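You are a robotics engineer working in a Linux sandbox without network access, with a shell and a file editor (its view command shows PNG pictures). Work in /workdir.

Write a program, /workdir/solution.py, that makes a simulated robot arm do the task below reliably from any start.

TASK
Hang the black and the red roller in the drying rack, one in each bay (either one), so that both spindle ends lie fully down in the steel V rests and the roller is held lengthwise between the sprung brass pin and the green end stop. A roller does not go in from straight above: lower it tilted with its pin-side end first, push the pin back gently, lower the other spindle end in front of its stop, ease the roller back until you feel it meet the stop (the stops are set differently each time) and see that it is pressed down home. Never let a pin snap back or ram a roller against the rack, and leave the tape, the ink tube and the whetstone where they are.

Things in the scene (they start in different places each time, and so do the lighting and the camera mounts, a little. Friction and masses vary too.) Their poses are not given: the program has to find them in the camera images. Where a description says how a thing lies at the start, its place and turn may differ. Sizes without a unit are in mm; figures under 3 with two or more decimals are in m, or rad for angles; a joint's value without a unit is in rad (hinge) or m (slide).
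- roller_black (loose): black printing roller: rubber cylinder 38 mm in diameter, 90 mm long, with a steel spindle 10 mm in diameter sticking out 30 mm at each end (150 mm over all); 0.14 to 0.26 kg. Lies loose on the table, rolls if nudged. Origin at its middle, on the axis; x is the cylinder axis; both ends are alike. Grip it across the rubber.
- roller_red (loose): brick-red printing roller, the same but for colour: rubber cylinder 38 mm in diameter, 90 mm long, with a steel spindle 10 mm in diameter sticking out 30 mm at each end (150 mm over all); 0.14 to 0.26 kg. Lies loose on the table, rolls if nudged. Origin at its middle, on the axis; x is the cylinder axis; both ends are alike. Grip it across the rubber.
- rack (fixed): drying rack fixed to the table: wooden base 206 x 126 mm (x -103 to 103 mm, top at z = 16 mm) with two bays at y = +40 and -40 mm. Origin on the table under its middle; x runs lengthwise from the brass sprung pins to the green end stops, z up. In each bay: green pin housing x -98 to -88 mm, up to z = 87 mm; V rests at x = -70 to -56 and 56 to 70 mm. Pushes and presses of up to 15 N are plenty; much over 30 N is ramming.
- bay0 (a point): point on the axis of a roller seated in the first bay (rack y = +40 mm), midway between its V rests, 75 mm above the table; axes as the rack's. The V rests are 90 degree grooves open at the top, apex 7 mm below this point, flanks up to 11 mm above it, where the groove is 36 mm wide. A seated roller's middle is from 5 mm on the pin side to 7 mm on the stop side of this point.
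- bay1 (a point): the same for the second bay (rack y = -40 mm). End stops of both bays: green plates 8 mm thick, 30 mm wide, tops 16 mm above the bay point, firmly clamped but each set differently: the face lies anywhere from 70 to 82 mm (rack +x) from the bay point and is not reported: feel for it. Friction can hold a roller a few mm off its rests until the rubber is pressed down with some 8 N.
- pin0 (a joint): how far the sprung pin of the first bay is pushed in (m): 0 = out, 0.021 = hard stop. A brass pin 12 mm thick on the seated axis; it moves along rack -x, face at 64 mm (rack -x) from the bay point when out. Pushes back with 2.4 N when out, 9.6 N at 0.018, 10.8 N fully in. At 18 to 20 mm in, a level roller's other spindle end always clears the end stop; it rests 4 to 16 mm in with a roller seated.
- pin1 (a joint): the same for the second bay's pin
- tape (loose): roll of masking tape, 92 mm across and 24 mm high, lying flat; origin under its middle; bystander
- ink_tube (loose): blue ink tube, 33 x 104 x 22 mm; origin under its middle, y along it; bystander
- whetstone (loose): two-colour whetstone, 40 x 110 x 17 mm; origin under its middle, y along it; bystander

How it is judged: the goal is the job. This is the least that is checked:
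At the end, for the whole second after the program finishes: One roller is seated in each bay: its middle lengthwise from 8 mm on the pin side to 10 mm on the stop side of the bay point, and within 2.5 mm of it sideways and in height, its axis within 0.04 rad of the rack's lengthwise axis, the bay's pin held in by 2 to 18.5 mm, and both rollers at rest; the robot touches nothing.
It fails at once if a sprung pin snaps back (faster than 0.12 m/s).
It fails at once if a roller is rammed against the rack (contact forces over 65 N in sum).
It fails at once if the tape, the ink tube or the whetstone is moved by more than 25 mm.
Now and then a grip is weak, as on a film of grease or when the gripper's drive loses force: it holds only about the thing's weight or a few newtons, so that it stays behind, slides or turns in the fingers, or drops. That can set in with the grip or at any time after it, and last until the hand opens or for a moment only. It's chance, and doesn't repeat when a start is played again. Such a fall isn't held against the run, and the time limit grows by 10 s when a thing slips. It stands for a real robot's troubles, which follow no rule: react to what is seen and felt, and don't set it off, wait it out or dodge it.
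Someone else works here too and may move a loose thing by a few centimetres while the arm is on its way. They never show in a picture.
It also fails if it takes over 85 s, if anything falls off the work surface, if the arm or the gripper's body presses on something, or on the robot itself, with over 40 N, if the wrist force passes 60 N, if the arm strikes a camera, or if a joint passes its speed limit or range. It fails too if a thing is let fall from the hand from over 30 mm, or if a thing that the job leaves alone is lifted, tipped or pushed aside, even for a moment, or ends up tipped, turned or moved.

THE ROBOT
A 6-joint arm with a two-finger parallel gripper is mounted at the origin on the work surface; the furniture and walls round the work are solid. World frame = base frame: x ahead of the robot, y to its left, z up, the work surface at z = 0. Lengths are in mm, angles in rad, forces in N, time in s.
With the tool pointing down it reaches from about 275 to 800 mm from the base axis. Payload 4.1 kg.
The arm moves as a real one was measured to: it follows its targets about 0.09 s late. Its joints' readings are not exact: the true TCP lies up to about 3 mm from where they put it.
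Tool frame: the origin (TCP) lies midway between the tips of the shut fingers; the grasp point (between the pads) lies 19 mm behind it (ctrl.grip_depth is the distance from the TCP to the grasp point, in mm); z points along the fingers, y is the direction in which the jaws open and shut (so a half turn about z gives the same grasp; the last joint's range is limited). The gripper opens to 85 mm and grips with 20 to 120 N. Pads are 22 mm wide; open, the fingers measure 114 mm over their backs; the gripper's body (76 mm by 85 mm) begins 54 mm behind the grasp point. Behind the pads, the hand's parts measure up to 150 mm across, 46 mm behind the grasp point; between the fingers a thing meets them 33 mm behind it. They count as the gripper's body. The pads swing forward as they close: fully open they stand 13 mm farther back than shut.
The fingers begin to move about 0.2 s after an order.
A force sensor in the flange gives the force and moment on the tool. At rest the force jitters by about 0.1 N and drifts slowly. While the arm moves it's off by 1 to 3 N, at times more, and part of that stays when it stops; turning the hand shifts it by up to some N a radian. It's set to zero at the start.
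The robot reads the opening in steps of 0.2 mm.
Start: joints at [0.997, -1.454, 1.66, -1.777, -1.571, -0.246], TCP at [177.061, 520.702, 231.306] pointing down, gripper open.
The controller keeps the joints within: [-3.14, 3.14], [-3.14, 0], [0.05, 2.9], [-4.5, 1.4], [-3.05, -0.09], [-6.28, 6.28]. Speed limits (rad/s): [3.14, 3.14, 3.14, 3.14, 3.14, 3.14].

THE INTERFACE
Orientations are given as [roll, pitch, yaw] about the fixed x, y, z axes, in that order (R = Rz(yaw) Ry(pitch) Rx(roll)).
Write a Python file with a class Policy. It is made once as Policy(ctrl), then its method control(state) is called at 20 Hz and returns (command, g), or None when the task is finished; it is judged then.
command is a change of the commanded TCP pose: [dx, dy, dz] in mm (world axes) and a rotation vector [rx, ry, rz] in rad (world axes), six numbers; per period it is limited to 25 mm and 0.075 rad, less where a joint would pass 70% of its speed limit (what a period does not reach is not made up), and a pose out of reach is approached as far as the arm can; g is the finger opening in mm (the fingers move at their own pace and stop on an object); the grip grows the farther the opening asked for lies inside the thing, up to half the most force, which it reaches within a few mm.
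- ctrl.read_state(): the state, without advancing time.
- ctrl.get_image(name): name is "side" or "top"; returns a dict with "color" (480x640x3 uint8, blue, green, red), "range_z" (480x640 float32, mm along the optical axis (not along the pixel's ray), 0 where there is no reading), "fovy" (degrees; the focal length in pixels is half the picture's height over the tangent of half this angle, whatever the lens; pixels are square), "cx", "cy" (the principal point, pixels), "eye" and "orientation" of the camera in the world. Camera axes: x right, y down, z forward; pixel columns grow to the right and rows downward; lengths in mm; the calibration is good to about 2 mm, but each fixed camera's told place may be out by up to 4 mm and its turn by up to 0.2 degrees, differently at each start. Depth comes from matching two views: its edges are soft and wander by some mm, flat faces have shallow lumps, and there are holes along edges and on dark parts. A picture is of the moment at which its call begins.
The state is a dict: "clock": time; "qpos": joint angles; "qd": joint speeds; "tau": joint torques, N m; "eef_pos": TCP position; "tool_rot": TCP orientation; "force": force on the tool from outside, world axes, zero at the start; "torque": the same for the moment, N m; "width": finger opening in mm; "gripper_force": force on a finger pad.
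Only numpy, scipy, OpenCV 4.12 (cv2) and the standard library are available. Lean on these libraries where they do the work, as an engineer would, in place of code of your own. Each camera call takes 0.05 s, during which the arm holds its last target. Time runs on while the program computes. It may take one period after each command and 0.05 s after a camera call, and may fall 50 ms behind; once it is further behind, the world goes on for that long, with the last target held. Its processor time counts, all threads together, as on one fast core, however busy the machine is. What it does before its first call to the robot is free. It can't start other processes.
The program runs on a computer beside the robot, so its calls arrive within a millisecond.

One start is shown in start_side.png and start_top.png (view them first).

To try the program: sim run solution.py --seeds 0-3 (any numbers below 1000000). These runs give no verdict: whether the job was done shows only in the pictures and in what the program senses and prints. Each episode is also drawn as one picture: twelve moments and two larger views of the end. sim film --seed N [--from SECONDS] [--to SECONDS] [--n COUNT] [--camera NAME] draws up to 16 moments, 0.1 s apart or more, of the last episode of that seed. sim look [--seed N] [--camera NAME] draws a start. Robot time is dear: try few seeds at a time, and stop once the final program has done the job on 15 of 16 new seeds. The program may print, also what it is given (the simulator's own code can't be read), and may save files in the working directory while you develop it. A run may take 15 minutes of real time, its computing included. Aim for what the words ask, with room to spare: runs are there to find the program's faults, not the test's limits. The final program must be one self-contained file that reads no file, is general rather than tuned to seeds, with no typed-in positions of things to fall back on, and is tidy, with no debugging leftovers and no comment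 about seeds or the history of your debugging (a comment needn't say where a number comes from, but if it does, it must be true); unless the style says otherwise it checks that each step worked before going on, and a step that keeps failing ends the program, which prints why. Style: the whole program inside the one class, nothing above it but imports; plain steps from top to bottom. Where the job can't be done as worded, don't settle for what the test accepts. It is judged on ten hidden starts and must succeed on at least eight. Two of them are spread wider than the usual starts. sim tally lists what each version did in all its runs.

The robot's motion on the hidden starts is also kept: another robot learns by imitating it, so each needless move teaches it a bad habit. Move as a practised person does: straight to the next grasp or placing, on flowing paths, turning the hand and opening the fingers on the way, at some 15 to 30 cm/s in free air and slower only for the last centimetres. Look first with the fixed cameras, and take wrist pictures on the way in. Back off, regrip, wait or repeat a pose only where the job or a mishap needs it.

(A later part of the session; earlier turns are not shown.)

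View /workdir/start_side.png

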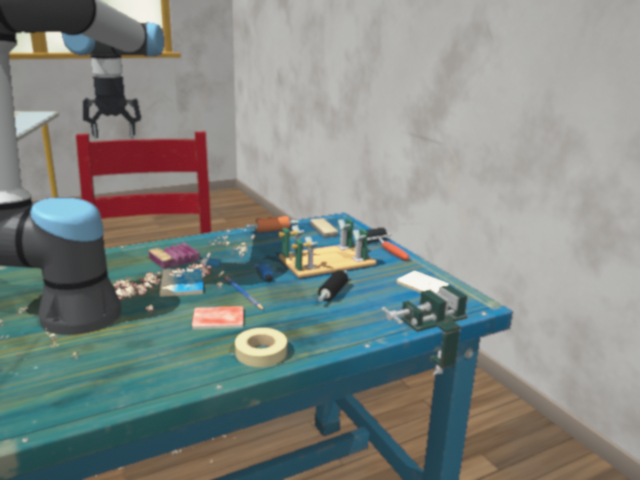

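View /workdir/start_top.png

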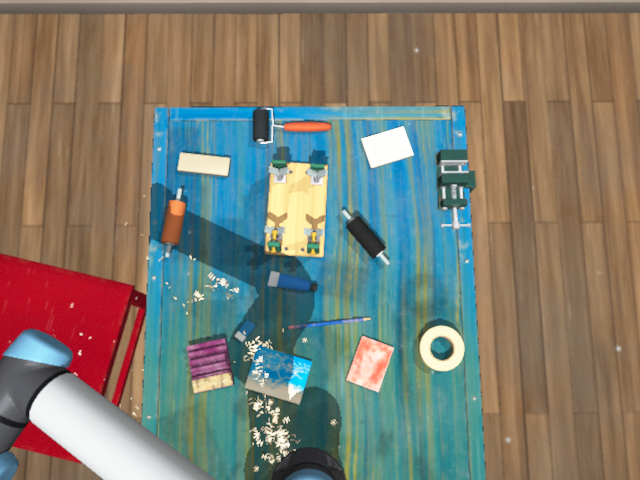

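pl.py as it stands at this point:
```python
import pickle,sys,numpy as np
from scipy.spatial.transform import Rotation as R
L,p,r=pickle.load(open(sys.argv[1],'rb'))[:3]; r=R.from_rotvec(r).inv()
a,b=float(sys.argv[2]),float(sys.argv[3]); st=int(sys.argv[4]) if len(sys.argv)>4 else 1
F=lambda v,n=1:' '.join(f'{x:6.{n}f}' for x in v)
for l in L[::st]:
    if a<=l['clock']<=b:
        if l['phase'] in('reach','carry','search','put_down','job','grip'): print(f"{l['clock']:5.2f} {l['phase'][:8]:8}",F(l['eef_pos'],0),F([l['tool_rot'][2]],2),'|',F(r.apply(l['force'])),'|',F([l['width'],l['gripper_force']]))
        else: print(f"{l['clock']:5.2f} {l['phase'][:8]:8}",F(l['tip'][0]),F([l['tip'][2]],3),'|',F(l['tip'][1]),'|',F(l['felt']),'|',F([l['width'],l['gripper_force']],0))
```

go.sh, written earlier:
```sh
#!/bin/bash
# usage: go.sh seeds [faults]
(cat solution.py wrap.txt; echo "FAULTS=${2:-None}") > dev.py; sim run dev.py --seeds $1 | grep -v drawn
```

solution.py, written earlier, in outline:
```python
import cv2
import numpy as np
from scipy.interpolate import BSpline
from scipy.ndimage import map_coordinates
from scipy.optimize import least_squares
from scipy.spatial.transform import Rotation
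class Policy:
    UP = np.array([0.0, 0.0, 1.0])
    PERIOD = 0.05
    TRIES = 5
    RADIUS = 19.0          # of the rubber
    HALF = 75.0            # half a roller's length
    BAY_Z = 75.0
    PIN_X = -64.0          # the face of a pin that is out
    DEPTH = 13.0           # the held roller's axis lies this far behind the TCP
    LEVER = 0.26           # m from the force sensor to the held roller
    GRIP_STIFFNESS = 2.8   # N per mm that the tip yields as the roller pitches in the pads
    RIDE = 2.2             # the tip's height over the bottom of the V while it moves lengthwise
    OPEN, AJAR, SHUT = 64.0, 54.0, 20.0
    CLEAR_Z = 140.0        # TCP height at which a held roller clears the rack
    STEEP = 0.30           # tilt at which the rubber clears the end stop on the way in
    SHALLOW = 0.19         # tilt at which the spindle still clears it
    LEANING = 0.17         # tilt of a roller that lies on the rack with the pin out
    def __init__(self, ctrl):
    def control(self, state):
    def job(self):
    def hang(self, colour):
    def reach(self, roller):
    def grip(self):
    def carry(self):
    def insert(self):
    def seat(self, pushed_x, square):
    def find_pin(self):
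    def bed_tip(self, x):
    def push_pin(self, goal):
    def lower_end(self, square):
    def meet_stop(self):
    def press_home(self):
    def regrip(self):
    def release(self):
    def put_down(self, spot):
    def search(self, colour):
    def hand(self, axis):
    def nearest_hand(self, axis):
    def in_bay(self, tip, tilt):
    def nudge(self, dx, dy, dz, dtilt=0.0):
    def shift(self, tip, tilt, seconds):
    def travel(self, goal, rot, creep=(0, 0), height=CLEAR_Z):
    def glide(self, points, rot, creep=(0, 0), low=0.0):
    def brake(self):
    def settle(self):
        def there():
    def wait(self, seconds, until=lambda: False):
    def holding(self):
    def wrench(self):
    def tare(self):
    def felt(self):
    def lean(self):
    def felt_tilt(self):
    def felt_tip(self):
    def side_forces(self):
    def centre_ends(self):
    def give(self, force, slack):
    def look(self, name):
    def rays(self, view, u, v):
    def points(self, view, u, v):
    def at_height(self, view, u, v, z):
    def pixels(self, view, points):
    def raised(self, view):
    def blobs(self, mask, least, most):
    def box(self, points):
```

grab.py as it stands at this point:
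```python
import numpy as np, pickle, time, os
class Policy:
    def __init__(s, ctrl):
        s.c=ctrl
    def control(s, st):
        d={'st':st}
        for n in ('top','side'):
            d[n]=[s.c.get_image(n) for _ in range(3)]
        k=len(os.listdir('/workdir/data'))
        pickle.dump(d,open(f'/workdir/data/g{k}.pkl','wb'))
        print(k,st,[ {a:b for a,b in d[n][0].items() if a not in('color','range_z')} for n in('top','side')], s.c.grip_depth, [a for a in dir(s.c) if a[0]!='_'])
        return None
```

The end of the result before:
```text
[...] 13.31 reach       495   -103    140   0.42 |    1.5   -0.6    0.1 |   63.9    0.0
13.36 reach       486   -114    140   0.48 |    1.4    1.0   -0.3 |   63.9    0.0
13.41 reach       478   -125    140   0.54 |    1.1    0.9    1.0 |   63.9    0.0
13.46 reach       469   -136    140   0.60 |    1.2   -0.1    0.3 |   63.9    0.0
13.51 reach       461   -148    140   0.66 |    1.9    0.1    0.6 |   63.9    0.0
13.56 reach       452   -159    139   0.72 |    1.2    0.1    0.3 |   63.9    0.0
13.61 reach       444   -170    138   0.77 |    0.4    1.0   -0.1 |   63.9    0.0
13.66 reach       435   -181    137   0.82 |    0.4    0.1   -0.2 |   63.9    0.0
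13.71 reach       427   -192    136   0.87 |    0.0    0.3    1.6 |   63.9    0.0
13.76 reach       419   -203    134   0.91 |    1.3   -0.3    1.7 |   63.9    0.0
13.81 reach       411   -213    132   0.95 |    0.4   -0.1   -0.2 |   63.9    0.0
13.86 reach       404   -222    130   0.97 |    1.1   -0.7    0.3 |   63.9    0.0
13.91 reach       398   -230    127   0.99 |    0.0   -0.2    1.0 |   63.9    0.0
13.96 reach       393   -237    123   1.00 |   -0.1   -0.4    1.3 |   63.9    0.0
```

```bash
cd /workdir && python3 - <<'E'
w=open('wrap.txt').read()
w=w.replace("        if PROBE and not r:","        s.done=getattr(s,'done',[])+[(s.bay.copy(),s.felt_tip(),s.felt_tilt(),s.flip)]\n        if PROBE==1 and not r:")
w=w.replace("    def control(s, st):","""    def job(s):
        yield from super().job()
        if PROBE!=2: return
        s.opening=0
        for bay,tip,tilt,flip in s.done[::-1]:
            s.bay,s.flip=bay,flip
            out=[]
            for dx in (32,-32):
                P=bay+s.rack_rot.apply([tip[0]+75+dx,tip[1],0]); rot=s.hand(flip*s.rack_rot.apply([1,0,0]))
                yield from s.glide([np.r_[s.pos[:2],115],np.r_[P[:2],115],np.r_[P[:2],100]],rot)
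                yield from s.settle(); yield from s.wait(.4); yield from s.tare()
                zs=[]
                for goal,v in ((3,.2),(20,.1),(0.8,-.1),(3,.1)):
                    Z=[];n=0
                    while (s.felt()[2]<goal if v>0 else s.felt()[2]>goal) and n<100:
                        s.pos=s.pos-v*s.UP; n+=1; yield
                    yield from s.wait(.2)
                    zs.append((s.tcp[2]-94,s.felt()[2]))
                out.append(np.round(zs,2).tolist())
            print('   touch far',out[0],'\\n        near',out[1])
        yield from s.glide([s.pos+30*s.UP],s.rot)
    def control(s, st):""")
open('wrap.txt','w').write(w)
E
./go.sh 106 None 2; ./go.sh 102 None 2
```

```text
seed 106: ran (45.5 s)
  peaks (forces smoothed over 0.04 s; joint_speed as a share of its limit): {'wrist_N': 24.47, 'joint_speed': 0.56}
  printed:
      side 1 0 25 64.0 [558. 153.  19.]
      t=11.8 press None touch -63.9 bed [ 3.2 -2.3] tip [-80.1   2.9  -0.7] tilt 0.088 felt [-2.7 -0.2 14.8] pin 16.2 yaw 0.0014 stop [[-80.1, 1.1], [-79.9, -6.0]]
      side 1 0 433 64.0 [ 386. -245.   19.]
      t=22.8 press None touch -63.8 bed [ 3.2 -1.7] tip [-72.5   3.1  -0.6] tilt 0.034 felt [-2.4  1.3 14.7] pin 8.6 yaw 0.0023 stop [[-72.5, -0.7], [-72.3, -7.4]]
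    Both rollers hang in the rack.
       touch far [[3.78, 5.43], [3.15, 21.84], [3.9, 0.25], [3.65, 4.82]] 
            near [[1.91, 5.73], [1.48, 21.51], [2.21, 0.21], [1.94, 4.18]]
       touch far [[4.19, 5.59], [3.6, 21.84], [4.4, 0.36], [4.11, 4.32]] 
            near [[2.17, 6.42], [1.55, 21.59], [2.31, 0.01], [2.05, 4.12]]
    log 587_-32 yaw -0.04
1 run
seed 102: ran (47.05 s)
  peaks (forces smoothed over 0.04 s; joint_speed as a share of its limit): {'wrist_N': 25.68, 'joint_speed': 0.57}; upsets: ['roller_black was moved 26 mm at 11.8 s']
  printed:
      side 0 0 172 64.0 [430. 225.  19.]
      t=10.7 press None touch -61.9 bed [1.2 0. ] tip [-71.9   1.4   0.8] tilt 0.000 felt [-2.5 -0.1 15.3] pin 10.0 yaw -0.0023 stop [[-72.1, 4.3], [-71.9, -4.4]]
      side 301 226 356 64.0 [ 478. -210.   19.]
    The black roller: it has been moved.
      side 5 0 334 64.0 [ 452. -201.   19.]
      t=24.1 press None touch -65.8 bed [ 1.8 -0.8] tip [-81.    2.    0.5] tilt 0.000 felt [-2.2  0.8 13.8] pin 15.2 yaw -0.0040 stop [[-81.0, -1.2], [-80.9, -8.3]]
    Both rollers hang in the rack.
       touch far [[1.92, 6.62], [0.72, 21.84], [1.33, -0.07], [1.13, 4.3]] 
            near [[0.91, 7.11], [0.6, 21.84], [1.2, 0.19], [0.95, 5.56]]
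       touch far [[2.08, 7.43], [1.58, 21.4], [2.22, -0.36], [2.02, 4.63]] 
            near [[1.33, 6.3], [0.93, 22.0], [1.52, -0.81], [1.29, 5.32]]
    log 524_32 yaw -0.08
1 run
```

```bash
cd /workdir && cat ends.py; ls; python3 pl.py logs/L587_-32.pkl 9.5 12.2; python3 pl.py logs/L587_-32.pkl 20.5 23.2; sim film --seed 106 --from 10 --to 12.5 --n 4 --camera side
```

```text
import cv2,glob,numpy as np,sys
T=[]
for k in sys.argv[1:]:
    im=cv2.imread(sorted(glob.glob(f'pics/film_*_{k}.png'),key=lambda f:int(f.split('_')[1]))[-1])[810:970,810:1010]
    t=cv2.resize(cv2.convertScaleAbs(im,alpha=1.5),None,fx=2.5,fy=2.5,interpolation=cv2.INTER_CUBIC); cv2.putText(t,k,(5,25),0,.9,(255,255,255),2); T.append(t)
n=2 if len(T)<=4 else 4
while len(T)%n: T.append(0*T[0])
cv2.imwrite('pics/a.png',np.vstack([np.hstack(T[i:i+n]) for i in range(0,len(T),n)]))
cal.py
data
dev.py
ed.py
ends.py
go.sh
grab.py
logs
pics
pl.py
solution.py
start_side.png
start_top.png
tl.py
tp.py
tq.py
ts.py
tv.py
tz.py
v0.py
viz.py
wrap.txt
 9.50 push_pin  -76.4    3.2   -0.1  0.220 |  -72.3    3.2   -0.1 |    6.8   -0.8   -2.7    6.8   -0.5 |     36     62
 9.55 push_pin  -77.9    3.2   -0.1  0.212 |  -73.7    3.2   -0.1 |    6.9   -0.4   -2.5    7.5   -0.5 |     36     62
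 9.60 push_pin  -79.4    3.2   -0.1  0.204 |  -75.1    3.1   -0.1 |    7.9   -0.6   -2.6    8.1   -0.7 |     36     62
 9.65 push_pin  -80.7    3.2   -0.1  0.196 |  -76.6    3.1   -0.1 |    8.8   -1.0   -2.2    8.7   -0.9 |     36     62
 9.70 push_pin  -81.6    3.2   -0.1  0.190 |  -78.0    3.1   -0.0 |    9.6   -0.9   -3.0    9.4   -1.0 |     36     62
 9.75 push_pin  -82.6    3.2   -0.1  0.190 |  -79.3    3.1   -0.0 |    9.5   -0.5   -2.9   10.0   -1.0 |     36     62
 9.80 push_pin  -83.2    3.2   -0.1  0.190 |  -80.4    3.1    0.0 |   10.4   -0.6   -3.1   10.5   -1.0 |     36     62
 9.85 push_pin  -83.7    3.2   -0.1  0.190 |  -81.3    3.0    0.1 |   10.3   -1.2   -3.1   10.9   -1.2 |     36     62
 9.90 push_pin  -84.0    3.2   -0.1  0.190 |  -82.1    3.0    0.1 |   10.0   -1.7   -2.5   11.1   -1.7 |     36     62
 9.95 push_pin  -84.4    3.2   -0.1  0.190 |  -82.7    3.0    0.1 |   10.9   -2.2   -2.7   11.3   -1.7 |     36     62
10.00 lower_en  -84.4    3.2   -0.1  0.174 |  -83.1    3.0    0.1 |   11.3   -2.0   -2.3   11.6   -1.8 |     36     62
10.05 lower_en  -84.4    3.2   -0.1  0.158 |  -83.6    3.0    0.0 |   10.9   -2.0   -2.3   11.5   -1.8 |     36     62
10.10 lower_en  -84.4    3.2   -0.1  0.142 |  -83.8    3.0    0.1 |   10.8   -1.5   -2.5   11.7   -1.5 |     36     62
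10.15 lower_en  -84.4    3.2   -0.1  0.126 |  -83.8    3.0    0.0 |   10.7   -1.4   -2.1   11.5   -1.2 |     36     62
10.20 lower_en  -84.4    3.2   -0.1  0.110 |  -83.8    3.0    0.1 |   10.6   -0.8   -2.5   11.7   -1.1 |     36     62
10.25 lower_en  -84.4    3.2   -0.1  0.094 |  -83.7    3.0    0.1 |   10.1   -1.3   -2.6   11.8   -1.1 |     36     62
10.30 lower_en  -84.4    3.2   -0.1  0.078 |  -83.7    3.0    0.0 |   10.2   -0.8   -2.9   11.9   -1.1 |     36     62
10.35 lower_en  -84.4    3.2   -0.1  0.062 |  -83.7    3.0    0.0 |    9.9   -1.3   -2.6   12.0   -1.0 |     36     62
10.40 lower_en  -84.4    3.2   -0.1  0.046 |  -83.7    3.0    0.0 |   10.8   -1.2   -2.5   12.3   -1.1 |     36     62
10.45 lower_en  -84.4    3.2   -0.1  0.088 |  -83.5    3.1    0.2 |    7.0    2.0   11.9   10.0    2.4 |     36     63
10.50 lower_en  -84.4    3.2   -0.1  0.088 |  -82.8    3.3    0.8 |    7.3    4.5   10.3    9.1    5.1 |     36     63
10.55 lower_en  -84.4    3.2   -0.1  0.088 |  -82.9    3.2    0.4 |   10.9   -1.8   -2.4   13.2   -1.2 |     36     62
10.60 lower_en  -84.4    3.2   -0.1  0.088 |  -83.6    3.1    0.0 |    9.6   -2.0   -3.0   12.2   -1.6 |     36     62
10.65 lower_en  -84.4    3.2   -0.1  0.088 |  -83.7    3.0    0.1 |   10.7   -1.5   -3.0   12.7   -1.3 |     36     62
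10.70 lower_en  -84.4    3.2   -0.1  0.088 |  -83.7    3.0    0.1 |   10.6   -1.3   -3.3   12.5   -1.2 |     36     62
10.75 meet_sto  -83.8    3.1   -0.1  0.088 |  -83.7    3.0    0.1 |   10.3   -1.5   -3.3   12.2   -1.1 |     36     62
10.80 meet_sto  -83.2    3.1   -0.1  0.088 |  -83.7    3.0    0.0 |   10.2   -1.1   -3.5   12.2   -1.1 |     36     62
10.85 meet_sto  -82.6    3.0   -0.1  0.088 |  -83.3    3.0    0.0 |   10.1   -1.3   -3.0   12.0   -0.8 |     36     62
10.90 meet_sto  -82.0    3.0   -0.1  0.088 |  -82.8    3.0    0.0 |    9.8   -0.9   -3.2   11.9   -0.3 |     36     62
10.95 meet_sto  -81.4    3.0   -0.1  0.088 |  -82.3    3.0    0.0 |    9.5   -1.1   -3.2   11.6   -0.0 |     36     62
11.00 meet_sto  -80.8    3.0   -0.1  0.088 |  -81.7    3.0   -0.0 |    9.1   -0.9   -2.9   11.4    0.1 |     36     62
11.05 meet_sto  -80.2    3.0   -0.1  0.088 |  -81.1    3.0   -0.0 |    8.6   -0.8   -2.8   11.1    0.2 |     36     62
11.10 meet_sto  -79.6    3.0   -0.1  0.088 |  -80.6    3.0   -0.0 |    8.5   -0.9   -2.4   10.8    0.3 |     36     62
11.15 meet_sto  -79.6    3.0   -0.1  0.088 |  -80.1    3.0   -0.1 |    1.1   -0.4    2.8    3.5    0.2 |     36     62
11.20 press_ho  -80.3    3.0   -0.3  0.088 |  -79.9    3.0   -0.1 |   -6.0   -0.7    7.3   -3.1    0.1 |     36     63
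11.25 press_ho  -80.4    3.0   -0.5  0.088 |  -79.9    3.0   -0.0 |   -6.1   -0.7    7.7   -3.4   -0.0 |     36     63
11.30 press_ho  -80.4    3.0   -0.7  0.088 |  -80.0    3.0   -0.0 |   -1.3   -0.7    6.1    1.0   -0.2 |     36     63
11.35 press_ho  -80.4    3.0   -0.9  0.088 |  -80.1    3.0   -0.1 |   -0.6   -1.0    6.8    2.1   -0.2 |     36     63
11.40 press_ho  -80.4    3.0   -1.1  0.088 |  -80.0    2.9   -0.2 |   -1.5   -0.9    8.8    1.2   -0.1 |     36     63
11.45 press_ho  -80.5    3.0   -1.2  0.088 |  -80.0    2.9   -0.3 |   -2.6   -0.5   10.1    0.4   -0.1 |     36     63
11.50 press_ho  -80.5    3.0   -1.3  0.088 |  -80.0    2.9   -0.4 |   -2.2   -0.6   10.4    0.6   -0.1 |     36     63
11.55 press_ho  -80.5    3.0   -1.4  0.088 |  -80.0    2.9   -0.5 |   -3.2   -0.6   12.5   -0.1    0.0 |     36     63
11.60 press_ho  -80.6    3.0   -1.5  0.088 |  -80.0    2.9   -0.6 |   -3.2   -0.5   12.8   -0.4    0.1 |     36     63
11.65 press_ho  -80.6    3.0   -1.5  0.088 |  -80.0    2.9   -0.6 |   -3.7   -0.3   13.9   -0.7    0.2 |     36     63
11.70 press_ho  -80.7    3.0   -1.6  0.088 |  -80.0    2.9   -0.7 |   -3.8   -0.3   14.4   -0.5    0.2 |     36     63
11.75 press_ho  -80.7    3.0   -1.6  0.088 |  -80.0    2.9   -0.7 |   -3.2   -0.4   14.5   -0.4    0.3 |     36     63
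11.80 press_ho  -80.7    3.0   -1.6  0.088 |  -80.0    3.0   -0.7 |   -3.0   -0.2   14.6    0.0    0.3 |     36     63
11.85 release   -80.7    3.0   -1.6  0.088 |  -80.1    2.9   -0.7 |   -2.7   -0.2   14.8    0.3    0.3 |     36     63
11.90 release   -80.7    3.0   -1.6  0.088 |  -80.1    2.9   -0.7 |   -2.6   -0.0   14.9    0.5    0.3 |     36     63
11.95 release   -80.7    3.0   -1.6  0.088 |  -80.0    3.0   -0.7 |   -2.3   -0.3   15.0    0.6    0.3 |     36     63
12.00 release   -80.7    3.0   -1.6  0.088 |  -80.1    2.9   -0.7 |   -2.6   -0.3   14.9    0.6    0.4 |     36     63
12.05 release   -80.7    3.0   -1.6  0.088 |  -80.0    2.9   -0.7 |   -2.6   -0.3   15.3    0.5    0.3 |     36     63
12.10 release   -80.7    3.0   -1.6  0.088 |  -80.5    3.0   -1.2 |    0.6   -0.7    1.2    1.7   -0.1 |     42      0
12.15 reach       584     12     67  -0.04 |    2.8   -1.9    1.1 |   49.3    0.0
12.20 reach       583     12     67  -0.04 |    2.7   -1.8    0.8 |   53.7    0.0
20.50 lower_en  -84.4    3.2    0.5  0.013 |  -83.6    3.1    0.6 |    9.9   -0.7   -2.2   12.2   -1.0 |     36     61
20.55 lower_en  -84.4    3.2    0.5  0.007 |  -83.6    3.1    0.6 |   10.2   -0.9   -1.6   12.2   -0.9 |     36     61
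20.60 lower_en  -84.4    3.2    0.5  0.034 |  -83.5    3.1    0.7 |    8.5    0.3    4.2   11.2    0.5 |     36     61
20.65 lower_en  -84.4    3.2    0.5  0.034 |  -83.2    3.1    0.9 |    9.2    1.6    2.0   11.2    1.5 |     36     61
20.70 lower_en  -84.4    3.2    0.5  0.034 |  -83.4    3.1    0.6 |   10.0   -1.2   -1.5   12.5   -1.0 |     36     61
20.75 lower_en  -84.4    3.2    0.5  0.034 |  -83.6    3.1    0.6 |    9.6   -1.3   -2.1   12.3   -1.3 |     36     61
20.80 lower_en  -84.4    3.2    0.5  0.034 |  -83.7    3.1    0.7 |   10.0   -0.9   -2.0   12.5   -1.2 |     36     61
20.85 lower_en  -84.4    3.2    0.5  0.034 |  -83.7    3.1    0.7 |   10.3   -0.6   -2.1   12.4   -1.1 |     36     61
20.90 meet_sto  -83.8    3.1    0.5  0.034 |  -83.7    3.1    0.7 |    9.8   -0.5   -2.0   12.3   -1.2 |     36     61
20.95 meet_sto  -83.2    3.1    0.5  0.034 |  -83.6    3.1    0.6 |    9.4   -0.5   -2.4   12.0   -1.1 |     36     61
21.00 meet_sto  -82.6    3.1    0.5  0.034 |  -83.3    3.1    0.6 |    8.9    0.1   -2.5   12.0   -0.6 |     36     61
21.05 meet_sto  -82.0    3.1    0.5  0.034 |  -82.8    3.1    0.6 |    9.1    0.0   -2.2   11.8   -0.1 |     36     61
21.10 meet_sto  -81.4    3.1    0.5  0.034 |  -82.2    3.1    0.6 |    8.7    0.3   -2.2   11.6    0.1 |     36     61
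21.15 meet_sto  -80.8    3.1    0.5  0.034 |  -81.7    3.1    0.6 |    8.8    0.7   -2.3   11.3    0.3 |     36     61
21.20 meet_sto  -80.2    3.1    0.5  0.034 |  -81.1    3.1    0.6 |    8.8    0.7   -2.1   11.0    0.3 |     36     61
21.25 meet_sto  -79.6    3.1    0.5  0.034 |  -80.5    3.1    0.6 |    8.6    0.6   -1.8   10.8    0.3 |     36     61
21.30 meet_sto  -79.0    3.1    0.5  0.034 |  -79.9    3.1    0.6 |    8.3    0.3   -2.0   10.6    0.3 |     36     61
21.35 meet_sto  -78.4    3.1    0.5  0.034 |  -79.3    3.1    0.6 |    8.1   -0.0   -1.9   10.4    0.3 |     36     61
21.40 meet_sto  -77.8    3.1    0.5  0.034 |  -78.8    3.1    0.5 |    7.9    0.6   -2.1   10.1    0.4 |     36     61
21.45 meet_sto  -77.2    3.1    0.5  0.034 |  -78.2    3.1    0.5 |    7.6    0.4   -2.1    9.9    0.5 |     36     61
21.50 meet_sto  -76.6    3.1    0.5  0.034 |  -77.6    3.1    0.5 |    7.3    0.7   -1.7    9.6    0.5 |     36     61
21.55 meet_sto  -76.0    3.1    0.5  0.034 |  -77.0    3.1    0.5 |    7.2    0.9   -1.6    9.3    0.6 |     36     61
21.60 meet_sto  -75.4    3.1    0.5  0.034 |  -76.5    3.1    0.5 |    6.4    1.6   -1.9    9.2    0.6 |     36     61
21.65 meet_sto  -74.8    3.1    0.5  0.034 |  -75.9    3.1    0.5 |    6.1    1.0   -2.0    8.9    0.6 |     36     61
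21.70 meet_sto  -74.2    3.1    0.5  0.034 |  -75.3    3.2    0.5 |    5.7    1.0   -1.9    8.6    0.6 |     36     61
21.75 meet_sto  -73.6    3.1    0.5  0.034 |  -74.7    3.1    0.5 |    5.6    1.3   -1.8    8.3    0.7 |     36     61
21.80 meet_sto  -73.0    3.1    0.5  0.034 |  -74.2    3.2    0.5 |    4.9    1.1   -1.6    8.1    0.7 |     36     61
21.85 meet_sto  -72.4    3.1    0.5  0.034 |  -73.6    3.2    0.5 |    4.7    1.4   -1.9    7.8    0.7 |     36     61
21.90 meet_sto  -71.8    3.1    0.5  0.034 |  -73.0    3.2    0.5 |    4.4    1.6   -1.7    7.5    0.7 |     36     61
21.95 meet_sto  -71.9    3.1    0.5  0.034 |  -72.5    3.2    0.4 |   -0.7    1.2    1.4    2.6    0.8 |     36     61
22.00 press_ho  -72.7    3.1    0.3  0.034 |  -72.3    3.2    0.4 |   -7.4    1.7    6.2   -3.6    1.2 |     36     61
22.05 press_ho  -72.8    3.1    0.0  0.034 |  -72.3    3.2    0.5 |   -6.0    1.5    5.6   -2.4    1.0 |     36     61
22.10 press_ho  -72.8    3.1   -0.2  0.034 |  -72.4    3.1    0.4 |   -1.5    0.9    3.7    2.2    0.5 |     36     61
22.15 press_ho  -72.8    3.1   -0.5  0.034 |  -72.5    3.1    0.3 |   -0.6    0.9    5.1    3.0    0.6 |     36     61
22.20 press_ho  -72.8    3.1   -0.7  0.034 |  -72.5    3.1    0.2 |    0.1    0.7    5.2    3.3    0.6 |     36     61
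22.25 press_ho  -72.8    3.1   -0.9  0.034 |  -72.5    3.1   -0.0 |    0.2    0.5    5.8    3.1    0.6 |     36     61
22.30 press_ho  -72.8    3.1   -1.2  0.034 |  -72.5    3.1   -0.2 |   -0.2    0.7    6.7    2.6    0.6 |     36     61
22.35 press_ho  -72.8    3.1   -1.3  0.034 |  -72.5    3.1   -0.4 |   -1.5    0.8   10.0    1.0    0.9 |     36     62
22.40 press_ho  -72.9    3.1   -1.4  0.034 |  -72.4    3.1   -0.5 |   -3.1    1.4   12.9   -0.6    1.2 |     36     62
22.45 press_ho  -72.9    3.1   -1.4  0.034 |  -72.4    3.1   -0.5 |   -4.2    1.3   14.2   -1.3    1.5 |     36     62
22.50 press_ho  -73.0    3.1   -1.4  0.034 |  -72.4    3.0   -0.5 |   -4.3    1.5   14.5   -1.3    1.5 |     36     62
22.55 press_ho  -73.0    3.2   -1.5  0.034 |  -72.4    3.0   -0.6 |   -3.9    1.5   14.3   -1.0    1.4 |     36     62
22.60 press_ho  -73.0    3.2   -1.5  0.034 |  -72.4    3.0   -0.6 |   -3.5    1.6   14.8   -0.5    1.3 |     36     62
22.65 press_ho  -73.1    3.2   -1.5  0.034 |  -72.4    3.1   -0.6 |   -3.1    1.4   14.4   -0.1    1.2 |     36     62
22.70 press_ho  -73.1    3.2   -1.6  0.034 |  -72.5    3.1   -0.6 |   -2.7    1.3   14.3    0.2    1.2 |     36     62
22.75 release   -73.1    3.2   -1.6  0.034 |  -72.5    3.1   -0.6 |   -2.4    1.3   14.7    0.4    1.1 |     36     62
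22.80 release   -73.1    3.2   -1.6  0.034 |  -72.5    3.1   -0.7 |   -2.3    1.3   14.9    0.5    1.0 |     36     62
22.85 release   -73.1    3.2   -1.6  0.034 |  -72.5    3.1   -0.6 |   -2.4    1.5   14.7    0.7    1.0 |     36     62
22.90 release   -73.1    3.2   -1.6  0.034 |  -72.5    3.1   -0.7 |   -2.1    1.1   14.8    0.6    1.0 |     36     62
22.95 release   -73.1    3.2   -1.6  0.034 |  -72.5    3.1   -0.7 |   -2.2    1.3   14.9    0.6    1.1 |     36     62
23.00 release   -73.1    3.2   -1.6  0.034 |  -72.9    3.2   -1.1 |   -0.7   -0.5    1.0    2.2    0.1 |     42      0
23.05 job         588    -68     63  -0.04 |    2.3   -1.7    0.6 |   49.5    0.0
23.10 job         588    -68     63  -0.04 |    2.2   -1.7    0.1 |   53.7    0.0
23.15 job         588    -68     64  -0.04 |    2.2   -1.7   -1.0 |   54.1    0.0
23.20 job         587    -68     66  -0.04 |    2.4   -1.7   -1.0 |   54.1    0.0
picture: /workdir/pics/part_1_106.png
```

```bash
cd /workdir && cat > ov.py <<'E'
import pickle,sys,cv2,numpy as np
from solution import Policy
from scipy.spatial.transform import Rotation as R
T=[]
for k in sys.argv[1:]:
    I=pickle.load(open(f'logs/I{k}.pkl','rb')); _,p,r=pickle.load(open(f'logs/L{k}.pkl','rb'))[:3]; r=R.from_rotvec(r)
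    P=Policy(None); v=I[0][3]; print(v['eye'],p)
    c=np.round(P.pixels(v,p+[0,0,40])).astype(int); S=6; h=80
    im=cv2.resize(v['color'][c[1]-h:c[1]+h,c[0]-h:c[0]+h],None,fx=S,fy=S,interpolation=cv2.INTER_CUBIC)
    def poly(pts,col):
        u,w=P.pixels(v,p+r.apply(pts)); q=(np.c_[u-c[0]+h+.5,w-c[1]+h+.5]*S-.5).round().astype(np.int32); cv2.polylines(im,[q],True,col,1)
    poly([[-103,-63,16],[103,-63,16],[103,63,16],[-103,63,16]],(0,0,255))
    for y in(-40,40):
        for x in(-63,63): poly([[x-7,y-18,86],[x+7,y-18,86],[x+7,y+18,86],[x-7,y+18,86]],(255,0,255)); poly([[x-7,y,68],[x+7,y,68]],(255,0,0))
        poly([[70,y-15,91],[90,y-15,91],[90,y+15,91],[70,y+15,91]],(0,255,255))
    T.append(im)
cv2.imwrite('pics/a.png',np.hstack(T))
E
python3 ov.py 587_-32 524_32
```

View /workdir/pics/a.png

```text
[ 232.43346185  -31.83214825 1360.30311284] [586.74171157 -31.50321041   0.        ]
[ 271.13970024  -15.88071161 1380.57678116] [524.03788783  32.12628026   0.        ]
```

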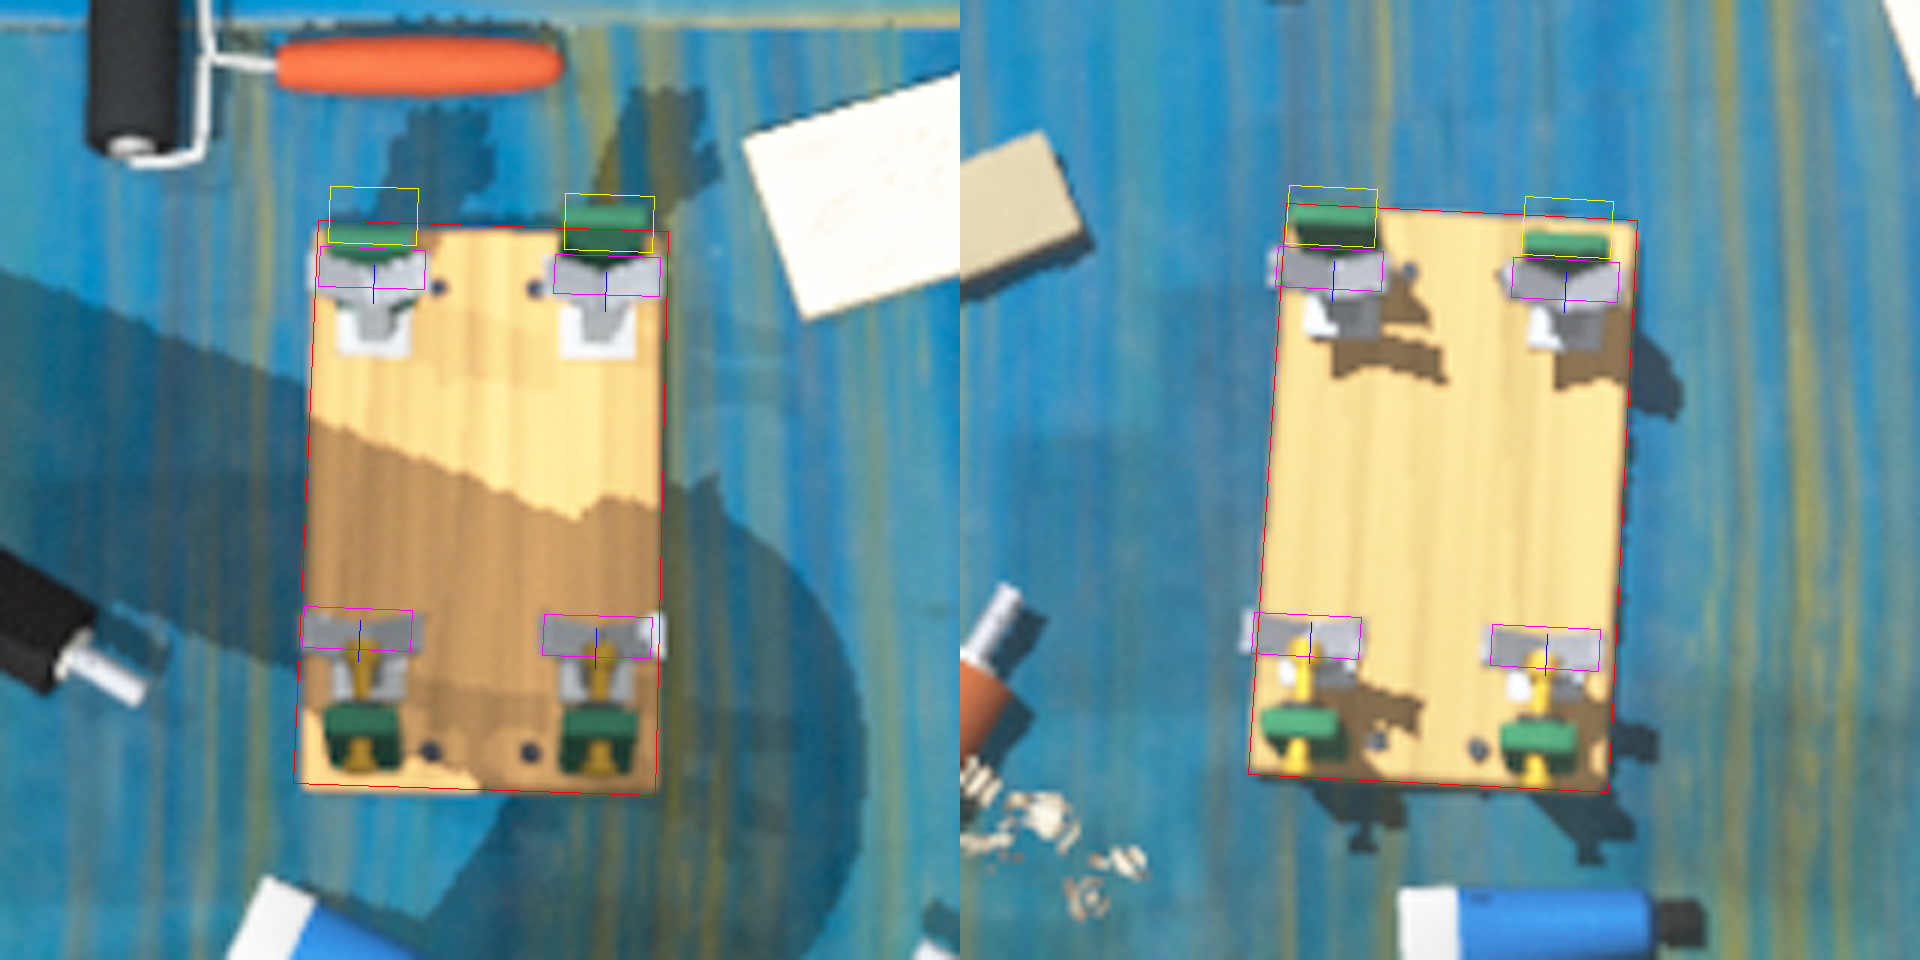

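```bash
cd /workdir && python3 pl.py logs/L587_-32.pkl 2.4 9.5 | cut -c1-125 | awk 'NR<25 || NR>58 || NR%4==0'; ls data | head -50; cat tz.py
```

```text
 2.40 reach       557    153    109   1.02 |    1.0    0.1    0.3 |   63.9    0.0
 2.45 reach       558    153    104   1.02 |    0.8   -0.0    1.7 |   63.9    0.0
 2.50 reach       558    153     97   1.02 |    0.0    0.2    2.1 |   63.9    0.0
 2.60 reach       557    153     84   1.02 |    0.8   -0.5    2.3 |   63.9    0.0
 2.65 reach       558    153     77   1.02 |   -0.1   -0.2    4.8 |   63.9    0.0
 2.70 reach       558    153     63   1.02 |    1.9   -0.8   -1.3 |   63.9    0.0
 2.75 reach       557    153     50   1.02 |    0.1   -0.1   -2.1 |   63.9    0.0
 2.80 reach       557    153     41   1.02 |    0.7   -1.0   -1.0 |   63.9    0.0
 2.85 reach       557    153     35   1.02 |   -0.3    0.1   -0.2 |   63.9    0.0
 2.90 reach       557    153     31   1.02 |    0.2   -0.1    1.2 |   63.9    0.0
 2.95 reach       557    153     27   1.02 |    1.4   -0.5    0.5 |   63.9    0.0
 3.00 reach       557    153     24   1.02 |    0.0    0.0    0.8 |   63.9    0.0
 3.05 reach       558    153     20   1.02 |    0.4   -0.7    1.7 |   63.9    0.0
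 3.10 reach       558    153     17   1.02 |    0.8   -0.7    0.8 |   63.9    0.0
 3.15 reach       558    153     13   1.02 |    1.3   -0.4    0.2 |   63.9    0.0
 3.20 reach       558    153     10   1.02 |    0.4   -0.2    0.0 |   63.9    0.0
 3.25 grip        557    153      8   1.02 |    0.7    0.1   -0.2 |   63.9    0.0
 3.30 grip        557    153      6   1.02 |    0.7   -0.1    0.5 |   63.9    0.0
 3.35 grip        557    153      6   1.02 |    0.3   -0.3    1.0 |   63.9    0.0
 3.40 grip        557    153      6   1.02 |    0.5   -0.1    0.9 |   63.9    0.0
 3.45 grip        558    153      6   1.02 |    0.1   -0.4    0.9 |   63.9    0.0
 3.50 grip        558    153      6   1.02 |    0.3   -0.1    1.1 |   58.1    0.0
 3.55 grip        558    153      6   1.02 |    0.4   -0.3    0.9 |   50.8    0.0
 3.60 grip        558    153      6   1.02 |    0.4   -0.2    0.9 |   43.4    0.0
 3.80 carry       557    153      9   1.02 |    0.0   -0.4   -2.7 |   36.2   60.0
 4.00 carry       557    153     38   1.02 |    0.7   -0.6   -4.4 |   36.2   60.0
 4.20 carry       558    153     89   1.02 |    0.5   -1.0   -1.0 |   36.2   60.1
 4.40 carry       559    149    121   0.98 |    0.5    1.6   -0.9 |   36.2   60.0
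 4.60 carry       570    120    137   0.78 |    1.3   -0.1   -1.7 |   36.2   60.0
 4.80 carry       580     91    140   0.54 |    0.9   -0.7   -1.7 |   36.2   60.0
 5.00 carry       590     64    139   0.30 |    1.5   -0.3    0.5 |   37.4   14.9
 5.20 carry       602     31    132   0.06 |    2.7   -1.1   -0.5 |   36.0   62.0
 5.35 carry       609     12    116  -0.03 |    3.0   -2.3   -1.4 |   36.0   62.0
 5.40 carry       610     10    111  -0.03 |    2.3   -2.4   -1.3 |   36.0   62.0
 5.45 carry       610      8    107  -0.04 |    1.9   -2.5   -2.2 |   36.0   62.0
 5.50 carry       610      8    104  -0.04 |    1.9   -2.0   -1.5 |   36.0   62.0
 5.55 settle    -53.0    0.0   15.0  0.300 |  -53.3    0.1   16.8 |    0.0    0.0    0.0    0.0    0.0 |     36     62
 5.60 tare      -53.0    0.0   15.0  0.300 |  -53.3    0.0   15.4 |    0.0    0.0    0.0    0.0    0.0 |     36     62
 5.65 tare      -53.0    0.0   15.0  0.300 |  -53.3    0.0   14.8 |    0.0    0.0    0.0    0.0    0.0 |     36     62
 5.70 tare      -53.0    0.0   15.0  0.300 |  -53.2    0.0   14.8 |    0.0    0.0    0.0    0.0    0.0 |     36     62
 5.75 find_pin  -53.6    0.0   13.5  0.300 |  -53.2    0.0   14.8 |    0.0    0.3    0.1    0.0    0.0 |     36     62
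 5.80 find_pin  -54.2    0.0   12.0  0.300 |  -53.2    0.0   14.7 |    0.5    0.4    1.1    0.2   -0.0 |     36     62
 5.85 find_pin  -54.8    0.0   10.5  0.300 |  -53.4    0.0   14.0 |    0.3   -0.3    0.9    0.2   -0.1 |     36     62
 5.90 find_pin  -55.4    0.0    9.0  0.300 |  -54.0    0.0   12.7 |   -0.2   -0.4    0.7    0.0   -0.1 |     36     62
 5.95 find_pin  -56.0    0.0    7.5  0.300 |  -54.6    0.0   11.2 |    0.4   -0.6    0.5   -0.0   -0.1 |     36     62
 6.00 find_pin  -56.6    0.0    6.0  0.300 |  -55.2    0.0    9.7 |    0.1   -0.1    0.8    0.0   -0.0 |     36     62
 6.05 find_pin  -57.2    0.0    4.5  0.300 |  -55.8    0.0    8.2 |    0.3   -0.7    0.1    0.1   -0.0 |     36     62
 6.10 find_pin  -57.8    0.0    4.0  0.300 |  -56.4    0.0    6.7 |    0.7   -0.2   -0.2    0.2   -0.1 |     36     62
 6.15 find_pin  -58.8    0.0    4.0  0.300 |  -57.0    0.0    5.2 |    1.1   -0.8   -0.0    0.1   -0.1 |     36     62
 6.20 find_pin  -59.8    0.0    4.0  0.300 |  -57.7    0.0    4.3 |    0.9   -0.0   -0.4    0.1   -0.0 |     36     62
 6.25 find_pin  -60.8    0.0    4.0  0.300 |  -58.5    0.0    3.9 |    0.7    0.1   -0.2    0.0   -0.0 |     36     62
 6.30 find_pin  -61.8    0.0    4.0  0.300 |  -59.4    0.0    3.8 |    0.5    0.0   -0.1    0.1    0.0 |     36     62
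 6.35 find_pin  -62.8    0.0    4.0  0.300 |  -60.4    0.0    3.8 |    0.4   -0.3   -0.5    0.1   -0.0 |     36     62
 6.40 find_pin  -63.8    0.0    4.0  0.300 |  -61.4    0.0    3.8 |    0.6    0.3   -0.0    0.1    0.0 |     36     62
 6.45 find_pin  -64.8    0.0    4.0  0.300 |  -62.4    0.0    3.8 |    0.2   -0.0   -0.5    0.1    0.0 |     36     62
 6.50 find_pin  -65.8    0.0    4.0  0.300 |  -63.4    0.0    3.8 |    0.3   -0.5   -0.2    0.1   -0.0 |     36     62
 6.55 find_pin  -65.8    0.0    3.9  0.300 |  -64.3    0.0    3.9 |    2.9    0.2   -0.4    3.0    0.0 |     36     62
 6.60 find_pin  -65.8    0.0    3.9  0.300 |  -65.0    0.0    4.0 |    2.8   -0.1   -0.1    3.0   -0.1 |     36     62
 6.65 find_pin  -65.8    0.0    3.9  0.300 |  -65.5    0.0    3.9 |    2.9   -0.1    0.1    3.2   -0.1 |     36     62
 6.70 bed_tip   -64.5    0.0    3.2  0.300 |  -65.6    0.0    3.9 |    2.9   -0.4    0.1    3.3   -0.1 |     36     62
 6.75 bed_tip   -63.2    0.0    2.6  0.300 |  -65.5    0.0    3.9 |    2.6    0.1   -0.1    2.6   -0.1 |     36     62
 6.80 bed_tip   -61.9    0.0    2.1  0.300 |  -64.8    0.1    3.5 |    2.4    0.4    1.4    2.5    0.2 |     36     62
 6.85 bed_tip   -61.4    0.0    1.5  0.300 |  -63.7    0.0    3.0 |   -0.2   -0.0    0.9    0.1   -0.1 |     36     62
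 6.90 bed_tip   -61.4    0.0    0.9  0.300 |  -62.8    0.0    2.3 |    0.1   -0.3    0.1    0.1   -0.1 |     36     62
 6.95 bed_tip   -61.4    0.0    0.2  0.300 |  -62.0    0.0    1.7 |    0.5   -0.3    0.0    0.2   -0.1 |     36     62
 7.00 bed_tip   -61.4    0.0   -0.4  0.300 |  -61.6    0.0    1.1 |    0.3   -0.4    0.4    0.1    0.1 |     36     62
 7.05 bed_tip   -61.4    0.0   -0.9  0.300 |  -61.5    0.1    0.5 |    0.2    0.0    1.4    0.1    0.5 |     36     62
 7.10 bed_tip   -61.4    0.1   -1.2  0.300 |  -61.4    0.1   -0.1 |    0.0    0.3    3.0    0.3    0.8 |     36     62
 7.15 bed_tip   -61.4    0.2   -1.3  0.300 |  -61.3    0.1   -0.6 |   -0.2    0.8    4.0    0.4    1.2 |     36     62
 7.20 bed_tip   -61.4    0.3   -1.2  0.300 |  -61.3    0.2   -0.9 |   -0.5    1.2    4.6    0.4    1.3 |     36     62
 7.25 bed_tip   -61.4    0.4   -1.1  0.300 |  -61.3    0.3   -1.1 |   -0.3    1.4    5.1    0.3    1.4 |     36     62
 7.30 bed_tip   -61.4    0.5   -1.1  0.300 |  -61.3    0.3   -1.1 |   -0.4    1.3    4.8    0.2    1.3 |     36     62
 7.35 bed_tip   -61.4    0.6   -1.1  0.300 |  -61.3    0.4   -1.1 |   -0.6    1.2    4.3    0.1    1.1 |     36     62
 7.40 bed_tip   -61.4    0.6   -1.2  0.300 |  -61.3    0.5   -1.0 |   -0.5    1.3    3.9    0.0    1.1 |     36     62
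 7.45 bed_tip   -61.4    0.7   -1.3  0.300 |  -61.3    0.6   -1.0 |   -0.4    1.0    3.9    0.0    1.0 |     36     62
 7.50 bed_tip   -61.4    0.8   -1.4  0.300 |  -61.3    0.7   -1.1 |   -0.7    1.2    3.8    0.2    0.9 |     36     62
 7.55 bed_tip   -61.4    0.9   -1.6  0.300 |  -61.3    0.8   -1.2 |   -0.3    1.6    3.6    0.1    1.1 |     36     62
 7.60 bed_tip   -61.4    0.9   -1.7  0.300 |  -61.3    0.8   -1.3 |   -0.3    1.0    3.6    0.2    1.1 |     36     62
 7.65 bed_tip   -61.4    1.0   -1.9  0.300 |  -61.3    0.9   -1.4 |   -0.1    1.1    3.6    0.3    1.2 |     36     62
 7.70 bed_tip   -61.4    1.1   -1.9  0.300 |  -61.3    1.0   -1.5 |   -0.2    1.3    3.9    0.3    1.0 |     36     62
 7.75 bed_tip   -61.4    1.2   -2.0  0.300 |  -61.3    1.1   -1.7 |    0.1    1.7    4.0    0.3    1.2 |     36     62
 7.80 bed_tip   -61.4    1.3   -2.1  0.300 |  -61.3    1.2   -1.8 |    0.1    1.2    3.9    0.3    1.1 |     36     62
 7.85 bed_tip   -61.4    1.4   -2.2  0.300 |  -61.3    1.2   -1.9 |   -0.0    1.3    3.8    0.3    1.2 |     36     62
 7.90 bed_tip   -61.4    1.5   -2.3  0.300 |  -61.3    1.3   -1.9 |    0.2    1.4    3.9    0.3    1.1 |     36     62
 7.95 bed_tip   -61.4    1.5   -2.5  0.300 |  -61.3    1.4   -2.1 |    0.3    1.4    3.7    0.3    1.2 |     36     62
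 8.00 bed_tip   -61.4    1.6   -2.6  0.300 |  -61.3    1.5   -2.2 |    0.2    1.3    3.5    0.3    1.2 |     36     62
 8.05 bed_tip   -61.4    1.7   -2.7  0.300 |  -61.3    1.6   -2.3 |    0.2    1.6    4.1    0.4    1.3 |     36     62
 8.10 bed_tip   -61.4    1.8   -2.7  0.300 |  -61.3    1.7   -2.4 |    0.1    1.5    4.1    0.4    1.3 |     36     62
 8.15 bed_tip   -61.4    1.9   -2.8  0.300 |  -61.3    1.8   -2.5 |    0.5    1.7    4.4    0.4    1.3 |     36     62
 8.20 bed_tip   -61.4    2.0   -2.9  0.300 |  -61.3    1.9   -2.6 |    0.3    1.3    3.8    0.4    1.3 |     36     62
 8.25 bed_tip   -61.4    2.1   -3.0  0.300 |  -61.3    2.0   -2.7 |    0.3    1.3    4.0    0.3    1.1 |     36     62
 8.30 bed_tip   -61.4    2.2   -3.1  0.300 |  -61.3    2.1   -2.7 |    0.6    1.4    3.9    0.3    1.3 |     36     62
 8.35 bed_tip   -61.4    2.3   -3.2  0.300 |  -61.3    2.2   -2.8 |    0.2    1.4    3.7    0.3    1.1 |     36     62
 8.40 bed_tip   -61.4    2.4   -3.3  0.300 |  -61.3    2.3   -2.9 |    0.4    1.2    3.8    0.3    1.3 |     36     62
 8.45 bed_tip   -61.4    2.5   -3.4  0.300 |  -61.3    2.4   -3.0 |    0.1    1.4    4.2    0.3    1.1 |     36     62
 8.50 bed_tip   -61.4    2.6   -3.4  0.300 |  -61.3    2.4   -3.1 |    0.3    1.6    3.9    0.4    1.3 |     36     62
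 8.55 bed_tip   -61.4    2.6   -3.5  0.300 |  -61.3    2.5   -3.2 |    0.7    1.2    4.2    0.4    1.1 |     36     62
 8.60 bed_tip   -61.4    2.7   -3.6  0.300 |  -61.3    2.6   -3.3 |    0.5    1.4    4.0    0.4    1.2 |     36     62
 8.65 bed_tip   -61.4    2.8   -3.7  0.300 |  -61.3    2.7   -3.3 |    0.4    1.1    4.0    0.4    1.1 |     36     62
 8.70 bed_tip   -61.4    2.9   -3.8  0.300 |  -61.3    2.8   -3.4 |    0.4    1.6    3.8    0.3    1.2 |     36     62
 8.75 bed_tip   -61.4    3.0   -3.9  0.300 |  -61.3    2.9   -3.5 |    0.1    1.4    3.9    0.3    1.2 |     36     62
 8.80 bed_tip   -61.4    3.1   -3.9  0.300 |  -61.3    3.0   -3.6 |    0.1    0.9    4.0    0.3    1.2 |     36     62
 8.85 bed_tip   -61.4    3.2   -4.0  0.300 |  -61.3    3.1   -3.7 |   -0.2    0.5    4.2    0.3    1.0 |     36     62
 8.90 bed_tip   -61.4    3.2   -4.1  0.300 |  -61.3    3.1   -3.8 |   -0.1    0.7    4.1    0.3    0.6 |     36     62
 8.95 bed_tip   -61.4    3.2   -4.1  0.300 |  -61.3    3.2   -3.8 |    0.2    0.1    4.0    0.4    0.3 |     36     62
 9.00 bed_tip   -61.4    3.2   -4.2  0.300 |  -61.3    3.2   -3.9 |   -0.1   -0.0    4.0    0.3    0.2 |     36     62
 9.05 push_pin  -62.9    3.2   -3.0  0.292 |  -61.3    3.2   -3.9 |    0.1   -0.2    4.5    0.4    0.1 |     36     62
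 9.10 push_pin  -64.4    3.2   -1.8  0.284 |  -61.4    3.2   -3.9 |    2.3    0.1    4.1    2.6    0.5 |     36     62
 9.15 push_pin  -65.9    3.2   -0.6  0.276 |  -62.2    3.2   -3.3 |    1.9    0.5    3.1    2.2    0.4 |     36     62
 9.20 push_pin  -67.4    3.2   -0.1  0.268 |  -63.5    3.2   -2.4 |    4.3    0.5    0.7    4.1    0.2 |     36     62
 9.25 push_pin  -68.9    3.2   -0.1  0.260 |  -64.9    3.2   -1.3 |    3.7   -0.1   -1.4    3.8    0.1 |     36     62
 9.30 push_pin  -70.4    3.2   -0.1  0.252 |  -66.4    3.2   -0.6 |    3.8    0.4   -1.4    4.2    0.1 |     36     62
 9.35 push_pin  -71.9    3.2   -0.1  0.244 |  -67.9    3.2   -0.3 |    4.9   -0.0   -1.9    4.9   -0.1 |     36     62
 9.40 push_pin  -73.4    3.2   -0.1  0.236 |  -69.3    3.2   -0.2 |    5.7   -0.7   -2.3    5.5   -0.3 |     36     62
 9.45 push_pin  -74.9    3.2   -0.1  0.228 |  -70.8    3.2   -0.2 |    6.4   -0.8   -2.2    6.1   -0.4 |     36     62
 9.50 push_pin  -76.4    3.2   -0.1  0.220 |  -72.3    3.2   -0.1 |    6.8   -0.8   -2.7    6.8   -0.5 |     36     62
g0.pkl
g1.pkl
g2.pkl
g3.pkl
g4.pkl
g5.pkl
import pickle,sys,numpy as np
from scipy.spatial.transform import Rotation as R
for f in sys.argv[1:]:
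    L,p,r=pickle.load(open(f,'rb')); print(f); z=0
    for a,b in zip(L,L[1:]+L[-1:]):
        if a['phase']=='tare': z=a['torque'][2]
        if a['phase']!=b['phase'] and a['phase'] in('tare','bed_tip','push_pin','lower_end','meet_stop','press_home','release'):
            e=(R.from_euler('xyz',a['tool_rot'])*R.from_rotvec(a['rot']).inv()).as_rotvec()
            print(f"  {a['phase']:10} Tz {a['torque'][2]-z:6.2f} felt {a['felt'].round(1)} roterr {(R.from_rotvec(r).inv().apply(e)*1000).round(1)}  cmd {a['tip'][0].round(1)} {a['tip'][2]:.3f} meas {a['tip'][1].round(1)}")
```

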